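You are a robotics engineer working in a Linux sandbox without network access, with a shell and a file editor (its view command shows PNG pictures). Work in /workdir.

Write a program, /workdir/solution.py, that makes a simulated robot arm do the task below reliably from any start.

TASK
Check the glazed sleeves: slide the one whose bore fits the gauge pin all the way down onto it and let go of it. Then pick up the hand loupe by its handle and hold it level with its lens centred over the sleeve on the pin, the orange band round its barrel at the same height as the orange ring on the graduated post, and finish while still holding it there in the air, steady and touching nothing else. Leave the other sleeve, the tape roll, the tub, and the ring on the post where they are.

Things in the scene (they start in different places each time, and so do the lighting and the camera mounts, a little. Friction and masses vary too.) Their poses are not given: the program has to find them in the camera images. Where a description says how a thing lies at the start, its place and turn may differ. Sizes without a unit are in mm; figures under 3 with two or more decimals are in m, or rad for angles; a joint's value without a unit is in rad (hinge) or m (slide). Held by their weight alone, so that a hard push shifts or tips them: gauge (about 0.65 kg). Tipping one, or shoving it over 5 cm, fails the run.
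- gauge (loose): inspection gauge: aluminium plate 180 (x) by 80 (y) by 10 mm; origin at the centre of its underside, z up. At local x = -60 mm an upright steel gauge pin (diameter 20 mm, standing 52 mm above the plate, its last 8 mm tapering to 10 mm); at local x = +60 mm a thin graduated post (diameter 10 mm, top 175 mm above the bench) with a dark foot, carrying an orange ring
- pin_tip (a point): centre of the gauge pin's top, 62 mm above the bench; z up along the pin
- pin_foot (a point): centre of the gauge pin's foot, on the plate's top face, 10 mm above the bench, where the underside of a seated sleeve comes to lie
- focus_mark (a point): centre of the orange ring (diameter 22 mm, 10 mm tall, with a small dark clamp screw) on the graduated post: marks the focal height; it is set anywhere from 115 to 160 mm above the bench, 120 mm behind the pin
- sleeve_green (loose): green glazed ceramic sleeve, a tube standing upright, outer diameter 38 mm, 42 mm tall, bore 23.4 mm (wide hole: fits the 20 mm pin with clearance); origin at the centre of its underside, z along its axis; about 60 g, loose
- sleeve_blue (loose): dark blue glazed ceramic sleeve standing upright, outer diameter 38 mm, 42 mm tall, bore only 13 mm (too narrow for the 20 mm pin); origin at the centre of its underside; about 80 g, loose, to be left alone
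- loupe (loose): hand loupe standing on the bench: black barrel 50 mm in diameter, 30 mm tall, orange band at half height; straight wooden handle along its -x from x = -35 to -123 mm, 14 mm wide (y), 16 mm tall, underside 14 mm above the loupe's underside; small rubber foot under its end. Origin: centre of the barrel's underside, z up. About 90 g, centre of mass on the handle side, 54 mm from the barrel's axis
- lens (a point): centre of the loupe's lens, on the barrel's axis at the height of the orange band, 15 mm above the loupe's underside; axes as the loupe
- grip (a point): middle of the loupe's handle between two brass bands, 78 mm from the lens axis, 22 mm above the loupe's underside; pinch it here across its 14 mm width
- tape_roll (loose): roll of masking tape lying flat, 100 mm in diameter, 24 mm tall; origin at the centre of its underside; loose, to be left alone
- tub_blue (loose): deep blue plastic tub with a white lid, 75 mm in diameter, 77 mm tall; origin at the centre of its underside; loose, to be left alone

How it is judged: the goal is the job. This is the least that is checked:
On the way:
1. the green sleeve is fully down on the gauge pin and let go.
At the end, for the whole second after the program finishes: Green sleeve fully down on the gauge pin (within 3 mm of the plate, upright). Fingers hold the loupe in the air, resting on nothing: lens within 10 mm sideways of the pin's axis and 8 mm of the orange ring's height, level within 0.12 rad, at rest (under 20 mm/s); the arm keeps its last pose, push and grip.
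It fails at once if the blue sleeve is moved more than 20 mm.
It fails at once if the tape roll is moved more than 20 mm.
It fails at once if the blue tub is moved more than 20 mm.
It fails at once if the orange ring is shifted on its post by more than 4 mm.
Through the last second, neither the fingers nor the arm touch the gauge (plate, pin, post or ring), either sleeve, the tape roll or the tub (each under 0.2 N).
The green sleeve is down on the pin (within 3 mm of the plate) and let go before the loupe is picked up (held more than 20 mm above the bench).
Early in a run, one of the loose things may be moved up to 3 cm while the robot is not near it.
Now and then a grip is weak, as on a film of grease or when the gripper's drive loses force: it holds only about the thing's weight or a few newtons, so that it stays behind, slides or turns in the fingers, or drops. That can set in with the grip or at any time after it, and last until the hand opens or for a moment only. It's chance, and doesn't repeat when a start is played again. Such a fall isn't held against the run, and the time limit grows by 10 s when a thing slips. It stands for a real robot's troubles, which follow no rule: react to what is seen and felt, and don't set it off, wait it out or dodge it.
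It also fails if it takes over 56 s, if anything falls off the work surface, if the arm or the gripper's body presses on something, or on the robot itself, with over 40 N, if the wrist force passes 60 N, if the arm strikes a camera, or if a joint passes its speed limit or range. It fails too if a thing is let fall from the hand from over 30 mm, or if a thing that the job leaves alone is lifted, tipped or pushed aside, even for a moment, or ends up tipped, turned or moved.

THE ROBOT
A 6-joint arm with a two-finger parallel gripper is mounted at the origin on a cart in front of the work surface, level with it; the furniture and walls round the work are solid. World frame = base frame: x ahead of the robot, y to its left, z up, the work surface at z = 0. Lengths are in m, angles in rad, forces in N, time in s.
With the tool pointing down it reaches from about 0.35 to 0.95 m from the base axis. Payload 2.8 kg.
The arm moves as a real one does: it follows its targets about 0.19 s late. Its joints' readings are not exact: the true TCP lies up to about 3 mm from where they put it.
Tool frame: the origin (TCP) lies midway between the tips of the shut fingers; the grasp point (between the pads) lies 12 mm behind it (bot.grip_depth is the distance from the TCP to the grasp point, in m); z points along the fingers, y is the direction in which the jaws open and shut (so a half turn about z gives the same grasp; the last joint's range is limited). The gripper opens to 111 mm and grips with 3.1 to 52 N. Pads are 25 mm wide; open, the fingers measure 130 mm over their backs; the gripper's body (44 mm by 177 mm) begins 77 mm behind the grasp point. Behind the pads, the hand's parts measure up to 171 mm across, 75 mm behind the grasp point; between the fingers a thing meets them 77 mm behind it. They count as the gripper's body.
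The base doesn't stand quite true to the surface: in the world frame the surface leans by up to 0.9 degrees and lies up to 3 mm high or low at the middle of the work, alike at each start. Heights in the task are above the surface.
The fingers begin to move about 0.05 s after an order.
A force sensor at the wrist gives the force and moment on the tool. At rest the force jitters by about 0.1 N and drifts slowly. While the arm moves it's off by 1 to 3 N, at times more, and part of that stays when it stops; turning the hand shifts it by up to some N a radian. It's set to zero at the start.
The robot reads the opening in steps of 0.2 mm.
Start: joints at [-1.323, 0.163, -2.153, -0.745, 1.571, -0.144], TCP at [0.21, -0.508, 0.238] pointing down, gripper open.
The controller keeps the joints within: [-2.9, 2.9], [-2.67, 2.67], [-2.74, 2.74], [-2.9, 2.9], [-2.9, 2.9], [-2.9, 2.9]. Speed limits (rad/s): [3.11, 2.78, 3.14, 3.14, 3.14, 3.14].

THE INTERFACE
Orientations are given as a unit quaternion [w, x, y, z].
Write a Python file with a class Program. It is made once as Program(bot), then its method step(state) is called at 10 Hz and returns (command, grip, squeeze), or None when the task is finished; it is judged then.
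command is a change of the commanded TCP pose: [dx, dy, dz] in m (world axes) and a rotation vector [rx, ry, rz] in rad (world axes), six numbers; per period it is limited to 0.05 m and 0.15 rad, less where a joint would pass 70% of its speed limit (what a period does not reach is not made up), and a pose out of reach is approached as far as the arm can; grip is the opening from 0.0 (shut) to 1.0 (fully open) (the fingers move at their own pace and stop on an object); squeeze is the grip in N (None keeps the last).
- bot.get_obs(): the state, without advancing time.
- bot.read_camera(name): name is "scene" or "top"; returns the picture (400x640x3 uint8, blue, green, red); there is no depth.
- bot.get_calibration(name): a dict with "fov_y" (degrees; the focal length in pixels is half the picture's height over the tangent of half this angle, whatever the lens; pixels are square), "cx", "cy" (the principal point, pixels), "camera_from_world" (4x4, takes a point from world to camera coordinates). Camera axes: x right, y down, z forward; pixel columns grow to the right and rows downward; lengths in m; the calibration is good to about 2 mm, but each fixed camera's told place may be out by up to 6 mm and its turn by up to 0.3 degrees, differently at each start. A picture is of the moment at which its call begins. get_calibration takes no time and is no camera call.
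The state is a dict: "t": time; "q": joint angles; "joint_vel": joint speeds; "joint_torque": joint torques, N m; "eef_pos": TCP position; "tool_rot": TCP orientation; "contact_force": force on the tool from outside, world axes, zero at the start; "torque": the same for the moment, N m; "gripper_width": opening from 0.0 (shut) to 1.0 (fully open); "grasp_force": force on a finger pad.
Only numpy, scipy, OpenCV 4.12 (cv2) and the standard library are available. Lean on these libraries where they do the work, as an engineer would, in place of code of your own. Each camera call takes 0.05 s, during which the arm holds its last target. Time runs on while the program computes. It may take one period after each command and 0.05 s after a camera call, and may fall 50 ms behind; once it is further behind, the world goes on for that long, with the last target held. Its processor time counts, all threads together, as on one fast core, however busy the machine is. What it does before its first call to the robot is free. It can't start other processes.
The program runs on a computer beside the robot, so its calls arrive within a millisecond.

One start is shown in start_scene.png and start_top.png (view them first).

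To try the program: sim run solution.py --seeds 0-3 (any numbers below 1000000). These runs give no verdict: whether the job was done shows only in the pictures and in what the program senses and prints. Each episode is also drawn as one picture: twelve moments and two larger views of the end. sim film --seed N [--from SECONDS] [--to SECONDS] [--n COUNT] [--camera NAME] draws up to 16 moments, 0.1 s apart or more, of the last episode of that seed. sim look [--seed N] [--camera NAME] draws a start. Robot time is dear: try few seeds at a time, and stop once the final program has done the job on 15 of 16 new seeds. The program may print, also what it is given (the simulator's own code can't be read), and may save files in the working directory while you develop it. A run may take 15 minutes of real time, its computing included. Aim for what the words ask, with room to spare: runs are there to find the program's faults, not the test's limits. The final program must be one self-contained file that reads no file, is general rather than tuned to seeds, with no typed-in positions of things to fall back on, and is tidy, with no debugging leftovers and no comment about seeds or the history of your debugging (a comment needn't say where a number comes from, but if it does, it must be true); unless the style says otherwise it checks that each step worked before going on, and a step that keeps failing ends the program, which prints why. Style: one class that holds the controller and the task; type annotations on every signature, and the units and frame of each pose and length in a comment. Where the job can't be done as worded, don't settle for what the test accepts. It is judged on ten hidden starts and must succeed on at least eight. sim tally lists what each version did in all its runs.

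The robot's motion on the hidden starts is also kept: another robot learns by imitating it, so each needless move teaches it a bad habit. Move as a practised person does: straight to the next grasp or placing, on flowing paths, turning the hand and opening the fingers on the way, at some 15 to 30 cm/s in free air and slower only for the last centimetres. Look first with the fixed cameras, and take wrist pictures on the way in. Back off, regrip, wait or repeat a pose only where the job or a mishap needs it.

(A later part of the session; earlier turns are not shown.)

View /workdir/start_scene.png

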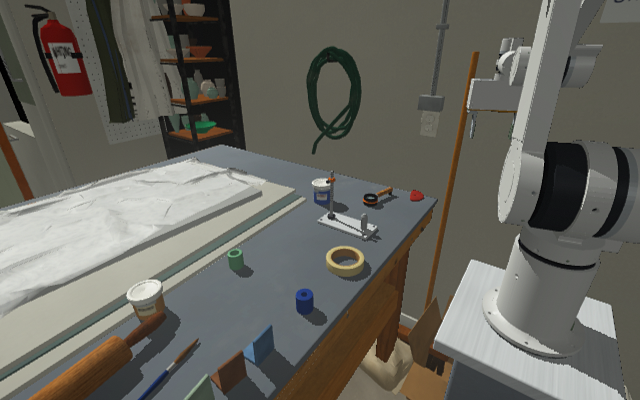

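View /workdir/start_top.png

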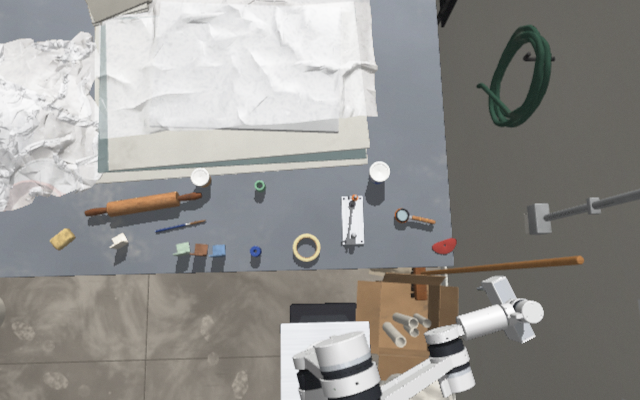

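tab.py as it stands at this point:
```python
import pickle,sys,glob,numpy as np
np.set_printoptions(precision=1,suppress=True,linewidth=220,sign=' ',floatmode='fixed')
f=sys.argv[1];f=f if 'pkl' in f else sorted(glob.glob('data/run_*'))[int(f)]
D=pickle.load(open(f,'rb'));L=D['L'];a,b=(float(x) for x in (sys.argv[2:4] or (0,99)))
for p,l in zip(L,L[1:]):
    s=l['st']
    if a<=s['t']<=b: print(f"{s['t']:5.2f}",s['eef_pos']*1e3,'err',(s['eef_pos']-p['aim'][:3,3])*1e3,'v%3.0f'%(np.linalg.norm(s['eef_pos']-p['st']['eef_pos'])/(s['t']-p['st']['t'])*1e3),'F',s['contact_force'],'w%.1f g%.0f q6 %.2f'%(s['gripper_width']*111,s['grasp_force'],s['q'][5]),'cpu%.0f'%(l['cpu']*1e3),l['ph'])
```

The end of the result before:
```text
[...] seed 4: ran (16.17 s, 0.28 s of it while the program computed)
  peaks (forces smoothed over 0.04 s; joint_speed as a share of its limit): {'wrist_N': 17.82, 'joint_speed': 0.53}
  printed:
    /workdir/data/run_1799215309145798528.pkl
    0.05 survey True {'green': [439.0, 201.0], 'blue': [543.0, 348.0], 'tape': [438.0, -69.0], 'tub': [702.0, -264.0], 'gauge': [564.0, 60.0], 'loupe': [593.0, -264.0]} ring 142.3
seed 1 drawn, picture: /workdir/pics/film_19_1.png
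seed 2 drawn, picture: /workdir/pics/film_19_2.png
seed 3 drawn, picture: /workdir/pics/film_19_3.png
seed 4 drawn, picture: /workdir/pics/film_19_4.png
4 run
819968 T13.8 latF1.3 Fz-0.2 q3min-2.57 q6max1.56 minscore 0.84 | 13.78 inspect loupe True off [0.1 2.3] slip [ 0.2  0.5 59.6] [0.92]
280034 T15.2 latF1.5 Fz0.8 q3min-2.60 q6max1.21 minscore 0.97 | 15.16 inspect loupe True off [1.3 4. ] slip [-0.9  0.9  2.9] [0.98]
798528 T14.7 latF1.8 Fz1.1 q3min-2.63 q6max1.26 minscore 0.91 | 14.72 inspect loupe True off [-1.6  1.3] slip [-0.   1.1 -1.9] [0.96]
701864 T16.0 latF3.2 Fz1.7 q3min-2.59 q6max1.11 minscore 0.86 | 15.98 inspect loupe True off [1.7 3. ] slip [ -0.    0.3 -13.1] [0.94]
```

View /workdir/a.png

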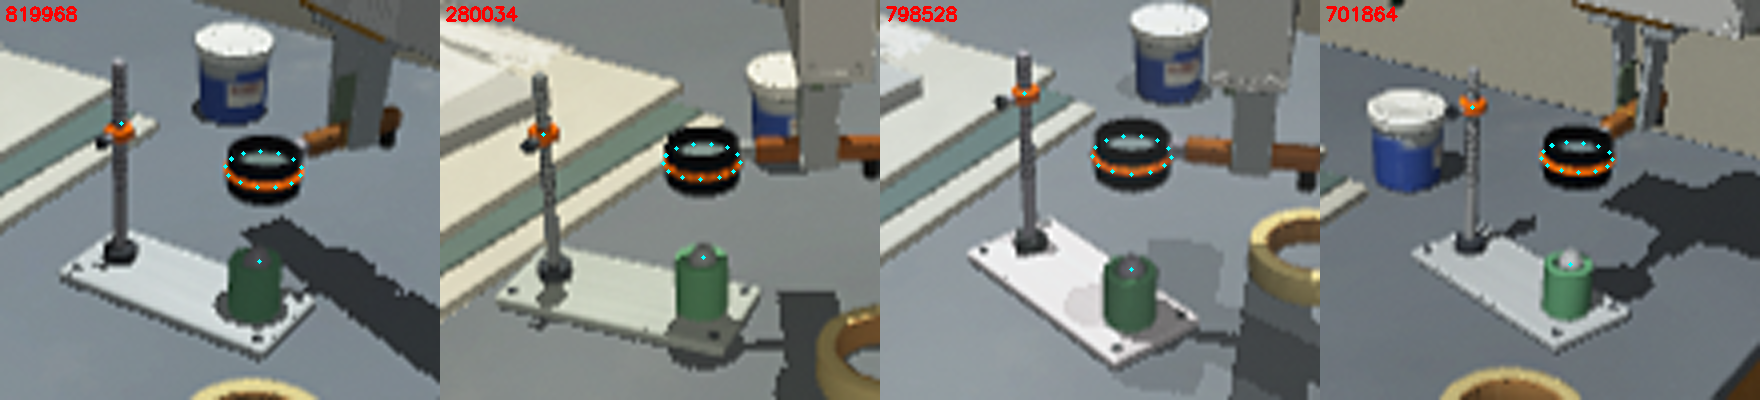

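```bash
cd /workdir; cat > show.py <<'E'
import pickle,sys,glob,numpy as np,cv2,solution as S
f=glob.glob(f'data/run_*{sys.argv[1]}.pkl')[0];D=pickle.load(open(f,'rb'));a,b=float(sys.argv[2]),float(sys.argv[3]);names=sys.argv[4].split(',')
print('\n'.join(e for e in D['EV'] if a<=float(e.split()[0])<=b));T=[]
for v in D['P']:
    dr=[d for d in v['draw'] if d[0] in names]
    if not(a<=v['t']<=b and dr): continue
    c=(S.project(v,dr[0][1][:3,3]+(0,0,.03)).astype(int)-(55,50)).clip(0,(530,300))
    im=cv2.resize(v['pic'][c[1]:c[1]+100,c[0]:c[0]+110],None,fx=4,fy=4,interpolation=cv2.INTER_CUBIC)
    for n,fr in dr:
        for t,p,_ in S.outline(v,n,fr):
            for q in S.project(v,S.apply(fr,p)): cv2.circle(im,tuple(((q-c+.5)*4).astype(int)),1,(255,0,255),-1)
    cv2.putText(im,'%.2f'%v['t'],(5,20),0,.6,(0,0,255),2);T.append(im)
if len(T)>16:T=[T[int(i)] for i in np.linspace(0,len(T)-1,16)]
while len(T)%4:T.append(T[0]*0)
cv2.imwrite('b.png',np.vstack([np.hstack(T[i:i+4]) for i in range(0,len(T),4)]))
E
python show.py 701864 4 9.5 gauge,green; python tab.py data/run_*701864.pkl 6.5 10; for r in 819968 280034 798528; do echo $r; python tab.py data/run_*$r.pkl | grep -B3 -A1 _release; done; python - <<'E'
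import pickle,glob
print('\n'.join(pickle.load(open(glob.glob('data/run_*819968.pkl')[0],'rb'))['EV']))
E
```

View /workdir/b.png

```text
4.88 MOVED loupe [ 9.8 26.9  0.  -0.   0.   1.8] [-1.9] [64.1]
5.41 inspect green True off [1.  1.3] slip [-0.   0.6 -0.1] [0.86]
5.76 inspect green True off [1.9 2.6] slip [-0.1  1.1  0. ] [0.92]
6.11 inspect green True off [2.4 3.1] slip [-0.1  1.3  0.1] [0.97]
6.46 inspect green True off [2.5 3.3] slip [-0.   1.3  0.1] [0.98]
6.81 inspect green True off [2.4 3.2] slip [-0.   1.1  0.1] [0.98]
6.81 MOVED gauge [ -5.9   5.8  -0.    0.1   0.  -41. ] [55.8] [64.8]
7.16 inspect green True off [2.4 3.2] slip [-0.   0.8 -0. ] [0.95]
7.51 inspect green True off [2.3 3.1] slip [-0.   1.1 -0.1] [0.99]
7.86 inspect green True off [2.1 3. ] slip [ 0.   0.5 -0.1] [0.99]
 6.61 [ 516.9  130.6   84.6] err [ 7.2 46.6 -6.2] v250 F [ 0.0 -1.2 -2.4] w36.5 g20 q6 0.91 cpu1 _seat_sleeve/_carry
 6.71 [ 512.4  106.9   87.5] err [ 7.4 49.5 -6.6] v242 F [ 2.4  1.3 -2.6] w36.5 g20 q6 0.89 cpu1 _seat_sleeve/_carry
 6.81 [ 507.5   80.0   90.8] err [ 7.2 49.0 -6.3] v276 F [ 3.4  1.4  1.2] w36.5 g20 q6 0.86 cpu25 _seat_sleeve/_carry
 6.96 [ 501.4   43.6   96.0] err [ 9.8 42.8 -4.3] v248 F [ 0.9  0.3 -0.1] w36.5 g20 q6 0.82 cpu1 _seat_sleeve/_carry
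 7.06 [ 495.9   21.8   97.9] err [ 9.9 43.3 -4.0] v226 F [ 0.3  0.5 -0.8] w36.5 g20 q6 0.81 cpu1 _seat_sleeve/_carry
 7.16 [489.8  -1.7 100.0] err [ 8.2 40.2 -2.8] v244 F [ 1.7 -0.5  0.9] w36.5 g20 q6 0.79 cpu24 _seat_sleeve/_carry
 7.31 [483.0 -31.5 102.5] err [ 5.9 33.4 -0.3] v205 F [ 0.0 -0.3  0.0] w36.5 g20 q6 0.76 cpu1 _seat_sleeve/_carry
 7.41 [479.4 -48.4 102.9] err [  5.1  31.0   1.1] v172 F [-0.2 -1.3 -1.1] w36.5 g20 q6 0.74 cpu1 _seat_sleeve/_carry
 7.51 [476.1 -65.3 102.8] err [  3.9  25.5   3.0] v172 F [ 1.4 -0.4 -1.7] w36.5 g20 q6 0.71 cpu13 _seat_sleeve/_carry
 7.66 [474.1 -84.9 104.3] err [  3.5  15.3   9.4] v132 F [ 1.1 -0.6  0.0] w36.5 g20 q6 0.68 cpu1 _seat_sleeve/_carry
 7.76 [473.4 -93.7 102.3] err [  3.0   7.5  13.6] v 90 F [-1.3 -0.2 -0.8] w36.5 g20 q6 0.67 cpu1 _seat_sleeve/_carry
 7.86 [471.8 -99.0  95.8] err [  1.4   2.2  13.0] v 85 F [-1.5 -1.0 -0.2] w36.5 g20 q6 0.66 cpu15 _seat_sleeve/_carry
 8.01 [ 469.7 -100.8   84.7] err [-0.8  0.1  5.3] v 76 F [-0.1  0.1 -0.0] w36.5 g20 q6 0.65 cpu1 _seat_sleeve/_slide_down
 8.11 [ 469.6 -101.3   81.3] err [-1.0 -0.4  5.8] v 35 F [ 0.7  0.0  0.4] w36.5 g20 q6 0.65 cpu1 _seat_sleeve/_slide_down
 8.21 [ 470.3 -101.7   79.0] err [-0.2 -0.8  7.5] v 25 F [-0.4 -0.2 -0.6] w36.5 g20 q6 0.65 cpu1 _seat_sleeve/_slide_down
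 8.31 [ 470.7 -101.7   75.4] err [ 0.1 -0.8  7.9] v 36 F [-0.1  0.6 -1.1] w36.5 g20 q6 0.65 cpu1 _seat_sleeve/_slide_down
 8.41 [ 471.1 -101.9   71.6] err [ 0.5 -1.0  8.1] v 38 F [ 2.2 -2.4  1.7] w36.5 g20 q6 0.65 cpu1 _seat_sleeve/_slide_down
 8.51 [ 470.8 -101.7   67.1] err [ 0.2 -0.8  7.7] v 44 F [ 0.5 -1.3 -0.2] w36.5 g20 q6 0.65 cpu1 _seat_sleeve/_slide_down
 8.61 [ 470.7 -101.7   63.0] err [ 0.1 -0.8  7.6] v 41 F [ 1.0 -0.9 -1.4] w36.5 g20 q6 0.65 cpu1 _seat_sleeve/_slide_down
 8.71 [ 470.6 -101.6   58.9] err [-0.0 -0.7  9.5] v 42 F [ 1.4 -0.6 -1.2] w36.5 g20 q6 0.65 cpu1 _seat_sleeve/_slide_down
 8.81 [ 470.5 -101.6   54.2] err [-0.1 -0.7 10.8] v 47 F [ 1.5 -1.3  0.1] w36.5 g20 q6 0.65 cpu1 _seat_sleeve/_slide_down
 8.91 [ 469.9 -101.3   48.2] err [-0.7 -0.4 10.8] v 60 F [ 0.7 -0.5 -0.0] w36.5 g20 q6 0.65 cpu1 _seat_sleeve/_slide_down
 9.01 [ 468.9 -100.9   41.6] err [-1.7 -0.0  9.0] v 67 F [-0.1 -0.2 -0.1] w36.5 g20 q6 0.65 cpu1 _seat_sleeve/_slide_down
 9.11 [ 467.8 -100.5   35.5] err [-2.9  0.4  6.2] v 63 F [ 0.1 -0.5 -0.7] w36.5 g20 q6 0.65 cpu1 _seat_sleeve/_slide_down
 9.21 [ 468.4 -100.7   31.2] err [-2.3  0.2  4.3] v 43 F [ 0.5 -0.3 -1.8] w36.5 g20 q6 0.65 cpu1 _seat_sleeve/_slide_down
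 9.31 [ 469.4 -101.2   28.8] err [-1.2 -0.3  3.6] v 27 F [ 0.3 -0.2 -0.6] w36.5 g20 q6 0.65 cpu1 _seat_sleeve/_slide_down
 9.41 [ 470.2 -101.5   27.0] err [-0.5 -0.6  3.7] v 19 F [-0.1  0.3 -0.3] w36.5 g20 q6 0.65 cpu1 _seat_sleeve/_slide_down
 9.51 [ 470.7 -101.7   25.5] err [ 0.0 -0.8  4.0] v 16 F [-0.3 -0.8 -0.7] w36.5 g20 q6 0.65 cpu1 _seat_sleeve/_slide_down
 9.61 [ 470.9 -101.7   23.8] err [ 0.2 -0.8  4.1] v 18 F [-0.2 -0.5 -0.5] w36.5 g20 q6 0.65 cpu1 _seat_sleeve/_slide_down
 9.71 [ 470.9 -101.8   21.9] err [ 0.2 -0.9  4.0] v 19 F [ 0.5 -0.7 -0.4] w36.5 g20 q6 0.65 cpu1 _seat_sleeve/_slide_down
 9.81 [ 472.4 -102.4   21.6] err [ 1.7 -1.5  5.5] v 17 F [-5.2  1.5 23.7] w36.5 g20 q6 0.65 cpu1 _seat_sleeve/_release
 9.91 [ 472.7 -102.5   20.3] err [ 2.0 -1.6 -1.3] v 13 F [ 0.9 -1.1  0.4] w39.4 g0 q6 0.65 cpu1 _seat_sleeve/_release
819968
 7.76 [ 486.5   15.4   25.4] err [ 1.5 -0.7  4.2] v 16 F [-1.1  0.2 -0.6] w38.2 g20 q6 0.81 cpu1 _seat_sleeve/_slide_down
 7.86 [ 486.5   15.4   23.6] err [ 1.5 -0.7  4.2] v 18 F [-1.2 -0.2 -0.6] w38.2 g20 q6 0.81 cpu1 _seat_sleeve/_slide_down
 7.96 [ 486.5   15.4   21.7] err [ 1.5 -0.7  4.1] v 19 F [-0.6 -0.0 -0.5] w38.2 g20 q6 0.81 cpu1 _seat_sleeve/_slide_down
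 8.06 [ 487.9   15.2   21.2] err [ 2.9 -0.9  5.4] v 15 F [-4.6  0.1 21.3] w38.2 g20 q6 0.81 cpu0 _seat_sleeve/_release
 8.16 [ 488.3   15.2   20.0] err [ 3.4 -0.9 -1.2] v 13 F [ 0.3 -0.3 -0.1] w41.1 g0 q6 0.81 cpu0 _seat_sleeve/_release
 8.26 [ 488.1   15.2   19.5] err [ 3.1 -0.9 -1.6] v  5 F [-0.3 -0.1  0.3] w51.7 g0 q6 0.81 cpu65 _present_loupe/_pick
280034
 8.80 [ 556.6   74.3   25.4] err [ 0.9 -0.2  4.0] v 18 F [-0.8  0.4 -0.4] w37.6 g20 q6 0.81 cpu1 _seat_sleeve/_slide_down
 8.90 [ 556.7   74.4   23.6] err [ 1.0 -0.2  4.1] v 18 F [-1.2  0.3 -0.4] w37.6 g20 q6 0.81 cpu1 _seat_sleeve/_slide_down
 9.00 [ 556.7   74.3   21.7] err [ 1.0 -0.2  3.9] v 19 F [-0.9  0.2 -0.5] w37.6 g20 q6 0.81 cpu1 _seat_sleeve/_slide_down
 9.10 [ 558.3   74.3   21.4] err [ 2.6 -0.2  5.5] v 16 F [-15.6  -0.6  30.4] w37.8 g20 q6 0.81 cpu1 _seat_sleeve/_release
 9.20 [ 558.2   74.3   20.2] err [ 2.6 -0.2 -1.3] v 13 F [ 1.7  0.6  1.5] w40.2 g0 q6 0.81 cpu0 _seat_sleeve/_release
 9.30 [ 557.9   74.3   19.6] err [ 2.2 -0.2 -1.8] v  6 F [ 0.3  0.4  0.3] w51.1 g0 q6 0.81 cpu57 _present_loupe/_pick
798528
 7.81 [ 507.2   75.1   23.3] err [ 0.2 -0.4  4.2] v 18 F [ 0.9 -0.0 -1.2] w36.3 g9 q6 0.99 cpu1 _seat_sleeve/_slide_down
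 7.91 [ 507.2   75.1   21.4] err [ 0.2 -0.4  4.0] v 19 F [ 0.6  1.0 -0.7] w36.3 g9 q6 0.99 cpu1 _seat_sleeve/_slide_down
 8.01 [ 507.3   75.0   19.7] err [ 0.3 -0.4  4.1] v 18 F [ 0.1  0.6  1.1] w36.3 g9 q6 0.99 cpu1 _seat_sleeve/_slide_down
 8.11 [ 507.9   75.0   18.4] err [ 0.9 -0.4  4.6] v 14 F [-3.7  0.2 16.5] w36.3 g20 q6 0.99 cpu1 _seat_sleeve/_release
 8.21 [ 508.4   75.0   17.2] err [ 1.4 -0.4 -1.1] v 12 F [ 1.6  0.1  0.3] w38.9 g0 q6 0.99 cpu1 _seat_sleeve/_release
 8.31 [ 508.1   75.0   16.8] err [ 1.1 -0.4 -1.6] v  5 F [ 0.6  0.5  0.1] w49.5 g0 q6 0.99 cpu60 _present_loupe/_pick
0.05 survey True {'green': [529.0, 169.0], 'blue': [563.0, 318.0], 'tape': [406.0, 140.0], 'tub': [703.0, -258.0], 'gauge': [546.0, 22.0], 'loupe': [486.0, -130.0]} ring 125.9
4.81 inspect green True off [0.6 0.6] slip [-0.   0.6  0. ] [0.84]
5.16 inspect green True off [1.3 1.2] slip [0.  0.4 0. ] [0.84]
5.51 inspect green True off [1.6 1.5] slip [ 0.   0.2 -0. ] [0.87]
5.86 inspect green True off [1.8 1.6] slip [ 0.1  0.  -0.1] [0.98]
6.21 inspect green True off [1.9 1.7] slip [ 0.1  0.  -0.2] [0.97]
11.93 inspect loupe True off [1.6 1.8] slip [ 0.   0.  18.9] [0.91]
12.28 inspect loupe True off [1.2 1.9] slip [ 0.   0.2 64. ] [0.93]
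12.62 inspect loupe True off [0.8 2.1] slip [ 0.1  0.2 65.6] [0.93]
12.97 inspect loupe True off [0.4 2.2] slip [ 0.2  0.3 62.9] [0.91]
13.32 inspect loupe True off [0.1 2.3] slip [ 0.2  0.4 62.2] [0.92]
13.47 inspect loupe True off [0.1 2.3] slip [ 0.2  0.4 60.5] [0.92]
13.62 inspect loupe True off [0.1 2.3] slip [ 0.2  0.5 59.8] [0.92]
13.78 inspect loupe True off [0.1 2.3] slip [ 0.2  0.5 59.6] [0.92]
```

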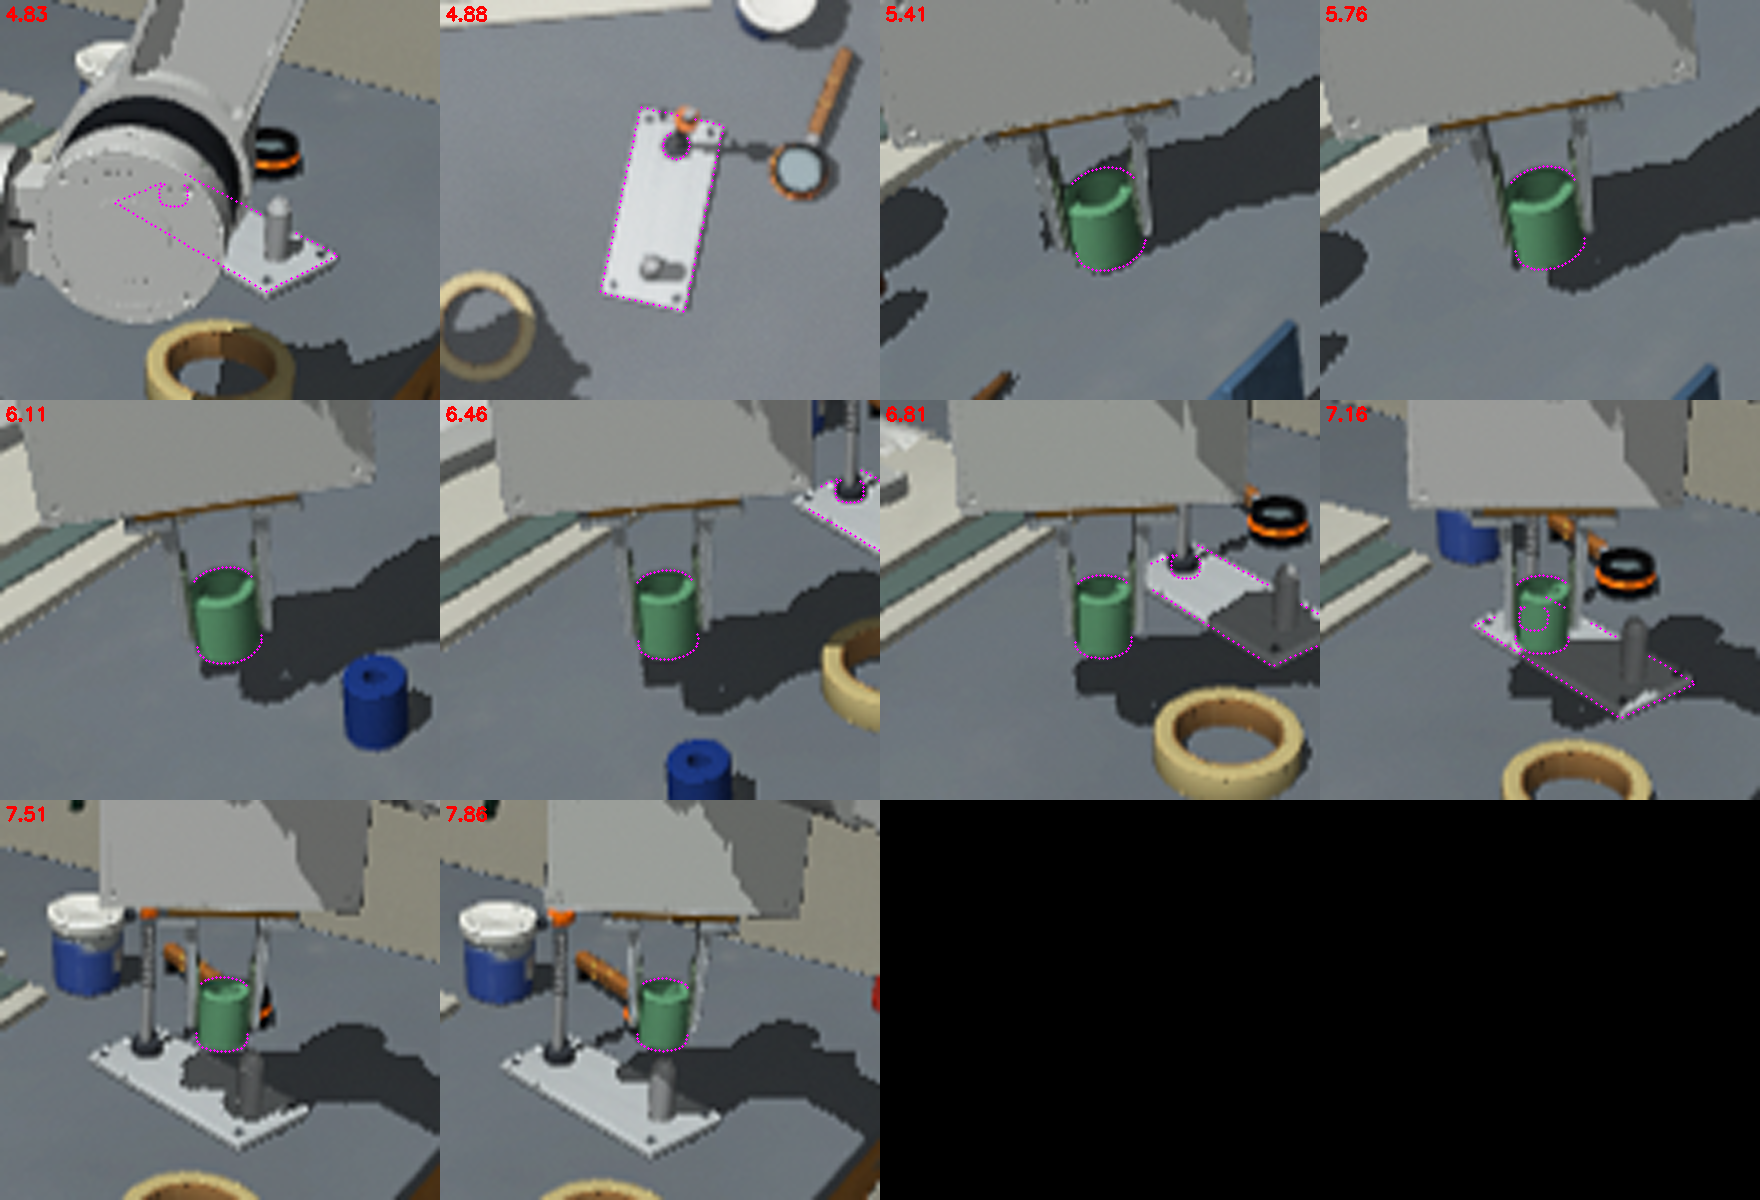

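```bash
cd /workdir; python - <<'E'
import pickle,glob,numpy as np,cv2,solution as S
T=[]
for r in('819968','701864'):
  D=pickle.load(open(glob.glob(f'data/run_*{r}.pkl')[0],'rb'))
  P=D['P'];g=[d[1] for v in P for d in v['draw'] if d[0]=='gauge'][0];row=[]
  for v in (P[1],P[-2],P[0],P[-1]):
    c=(S.project(v,S.apply(g,(0,0,.08))).astype(int)-(45,50))
    im=cv2.resize(v['pic'][c[1]:c[1]+100,c[0]:c[0]+90],None,fx=5,fy=5,interpolation=cv2.INTER_CUBIC)
    for n,fr in (('gauge',g),('ring',g@S.pose((.06,0,D['ring'])))):
        for t,p,_ in S.outline(v,n,fr):
            for q in S.project(v,S.apply(fr,p)): cv2.circle(im,tuple(((q-c+.5)*5).astype(int)),1,(255,0,255),-1)
    row.append(im)
  T.append(np.hstack(row))
cv2.imwrite('b.png',np.vstack(T))
for r in('819968','701864','280034','798528'):
  D=pickle.load(open(glob.glob(f'data/run_*{r}.pkl')[0],'rb'));print(r,' '.join('%.0f'%l['st']['grasp_force'] for l in D['L'] if l['load']))
E
python tab.py data/run_*819968.pkl 11 12.5
```

View /workdir/b.png

```text
819968 20 20 20 20 20 20 20 20 20 20 20 20 20 20 20 20 20 20 20 20 20 20 20 20 20 20 20 20 20 20 20 20 20 35 35 19 19 35 35 35 35 35 35 35 35 35 35 35 35 35 35 35
701864 20 20 20 20 20 20 20 20 20 20 20 20 20 20 20 20 20 20 20 20 20 20 20 20 20 20 20 20 20 20 20 20 20 20 20 20 20 20 20 20 20 20 20 35 35 35 35 35 35 35 35 35 35 35 35 35 35 35 35 35 35 35 35 35 35
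280034 20 20 20 20 20 20 20 20 20 20 20 20 20 20 20 20 20 20 20 20 20 20 20 20 20 20 20 20 20 20 20 20 20 20 20 20 35 35 35 35 35 35 35 35 35 35 35 35 35 35 35 35 35 35 35 35 35 35
798528 20 20 10 9 9 9 9 9 9 9 9 9 9 9 9 9 9 9 9 9 9 9 9 9 9 9 9 9 9 9 9 9 9 35 35 35 35 35 35 35 35 35 35 35 35 35 35 35 35 35 35 35 35 35 35 35 35 35 35
11.03 [ 459.7 -203.0   29.4] err [-1.5  3.7 16.2] v115 F [-0.6 -0.2  0.1] w44.0 g0 q6 1.29 cpu1 _present_loupe/_pick
11.12 [ 458.5 -203.7   21.1] err [-2.6  3.0 11.2] v 84 F [ 0.0  1.0 -1.6] w44.0 g0 q6 1.29 cpu1 _present_loupe/_pick
11.22 [ 460.1 -206.8   15.7] err [-1.1 -0.2  7.2] v 64 F [-0.4  0.2  0.4] w44.0 g0 q6 1.29 cpu0 _present_loupe/_pick
11.32 [ 461.0 -209.0   11.8] err [-0.2 -2.3  3.4] v 45 F [-0.4 -0.2 -1.0] w41.3 g0 q6 1.29 cpu44 _present_loupe/_pick
11.53 [ 461.3 -210.5    9.9] err [ 0.2 -3.8  1.4] v 12 F [-0.2 -0.1 -0.5] w18.6 g0 q6 1.29 cpu0 _present_loupe/_pick
11.62 [ 461.5 -210.6    9.9] err [ 0.4 -4.0  1.5] v  3 F [-0.3  0.2 -1.3] w13.9 g35 q6 1.29 cpu3 _present_loupe/_carry
11.72 [ 461.7 -210.8   10.0] err [ 0.5 -4.1 -1.3] v  2 F [-0.2  0.1 -1.1] w13.9 g35 q6 1.29 cpu1 _present_loupe/_carry
11.82 [ 461.7 -210.8   10.0] err [ 0.6 -4.1 -9.4] v  1 F [-0.3  0.1 -2.0] w13.9 g19 q6 1.29 cpu1 _present_loupe/_carry
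11.93 [ 461.7 -210.6   13.1] err [  0.6  -5.7 -18.5] v 31 F [ 0.7 -0.2 -1.4] w13.9 g19 q6 1.29 cpu19 _present_loupe/_carry
12.07 [ 461.3 -206.3   27.6] err [  0.2 -14.5 -23.2] v101 F [ 0.3 -1.4 -2.0] w13.9 g35 q6 1.30 cpu2 _present_loupe/_carry
12.18 [ 461.6 -199.8   39.9] err [  0.7 -25.4 -27.8] v139 F [-0.2 -1.1 -0.7] w13.9 g35 q6 1.31 cpu1 _present_loupe/_carry
12.28 [ 461.9 -188.1   55.7] err [  1.4 -34.3 -28.5] v196 F [-1.0 -0.5  0.2] w13.9 g35 q6 1.33 cpu22 _present_loupe/_carry
12.43 [ 463.6 -165.4   80.7] err [  3.1 -36.4 -20.7] v226 F [ 0.6 -0.3 -1.6] w13.9 g35 q6 1.37 cpu1 _present_loupe/_carry
```

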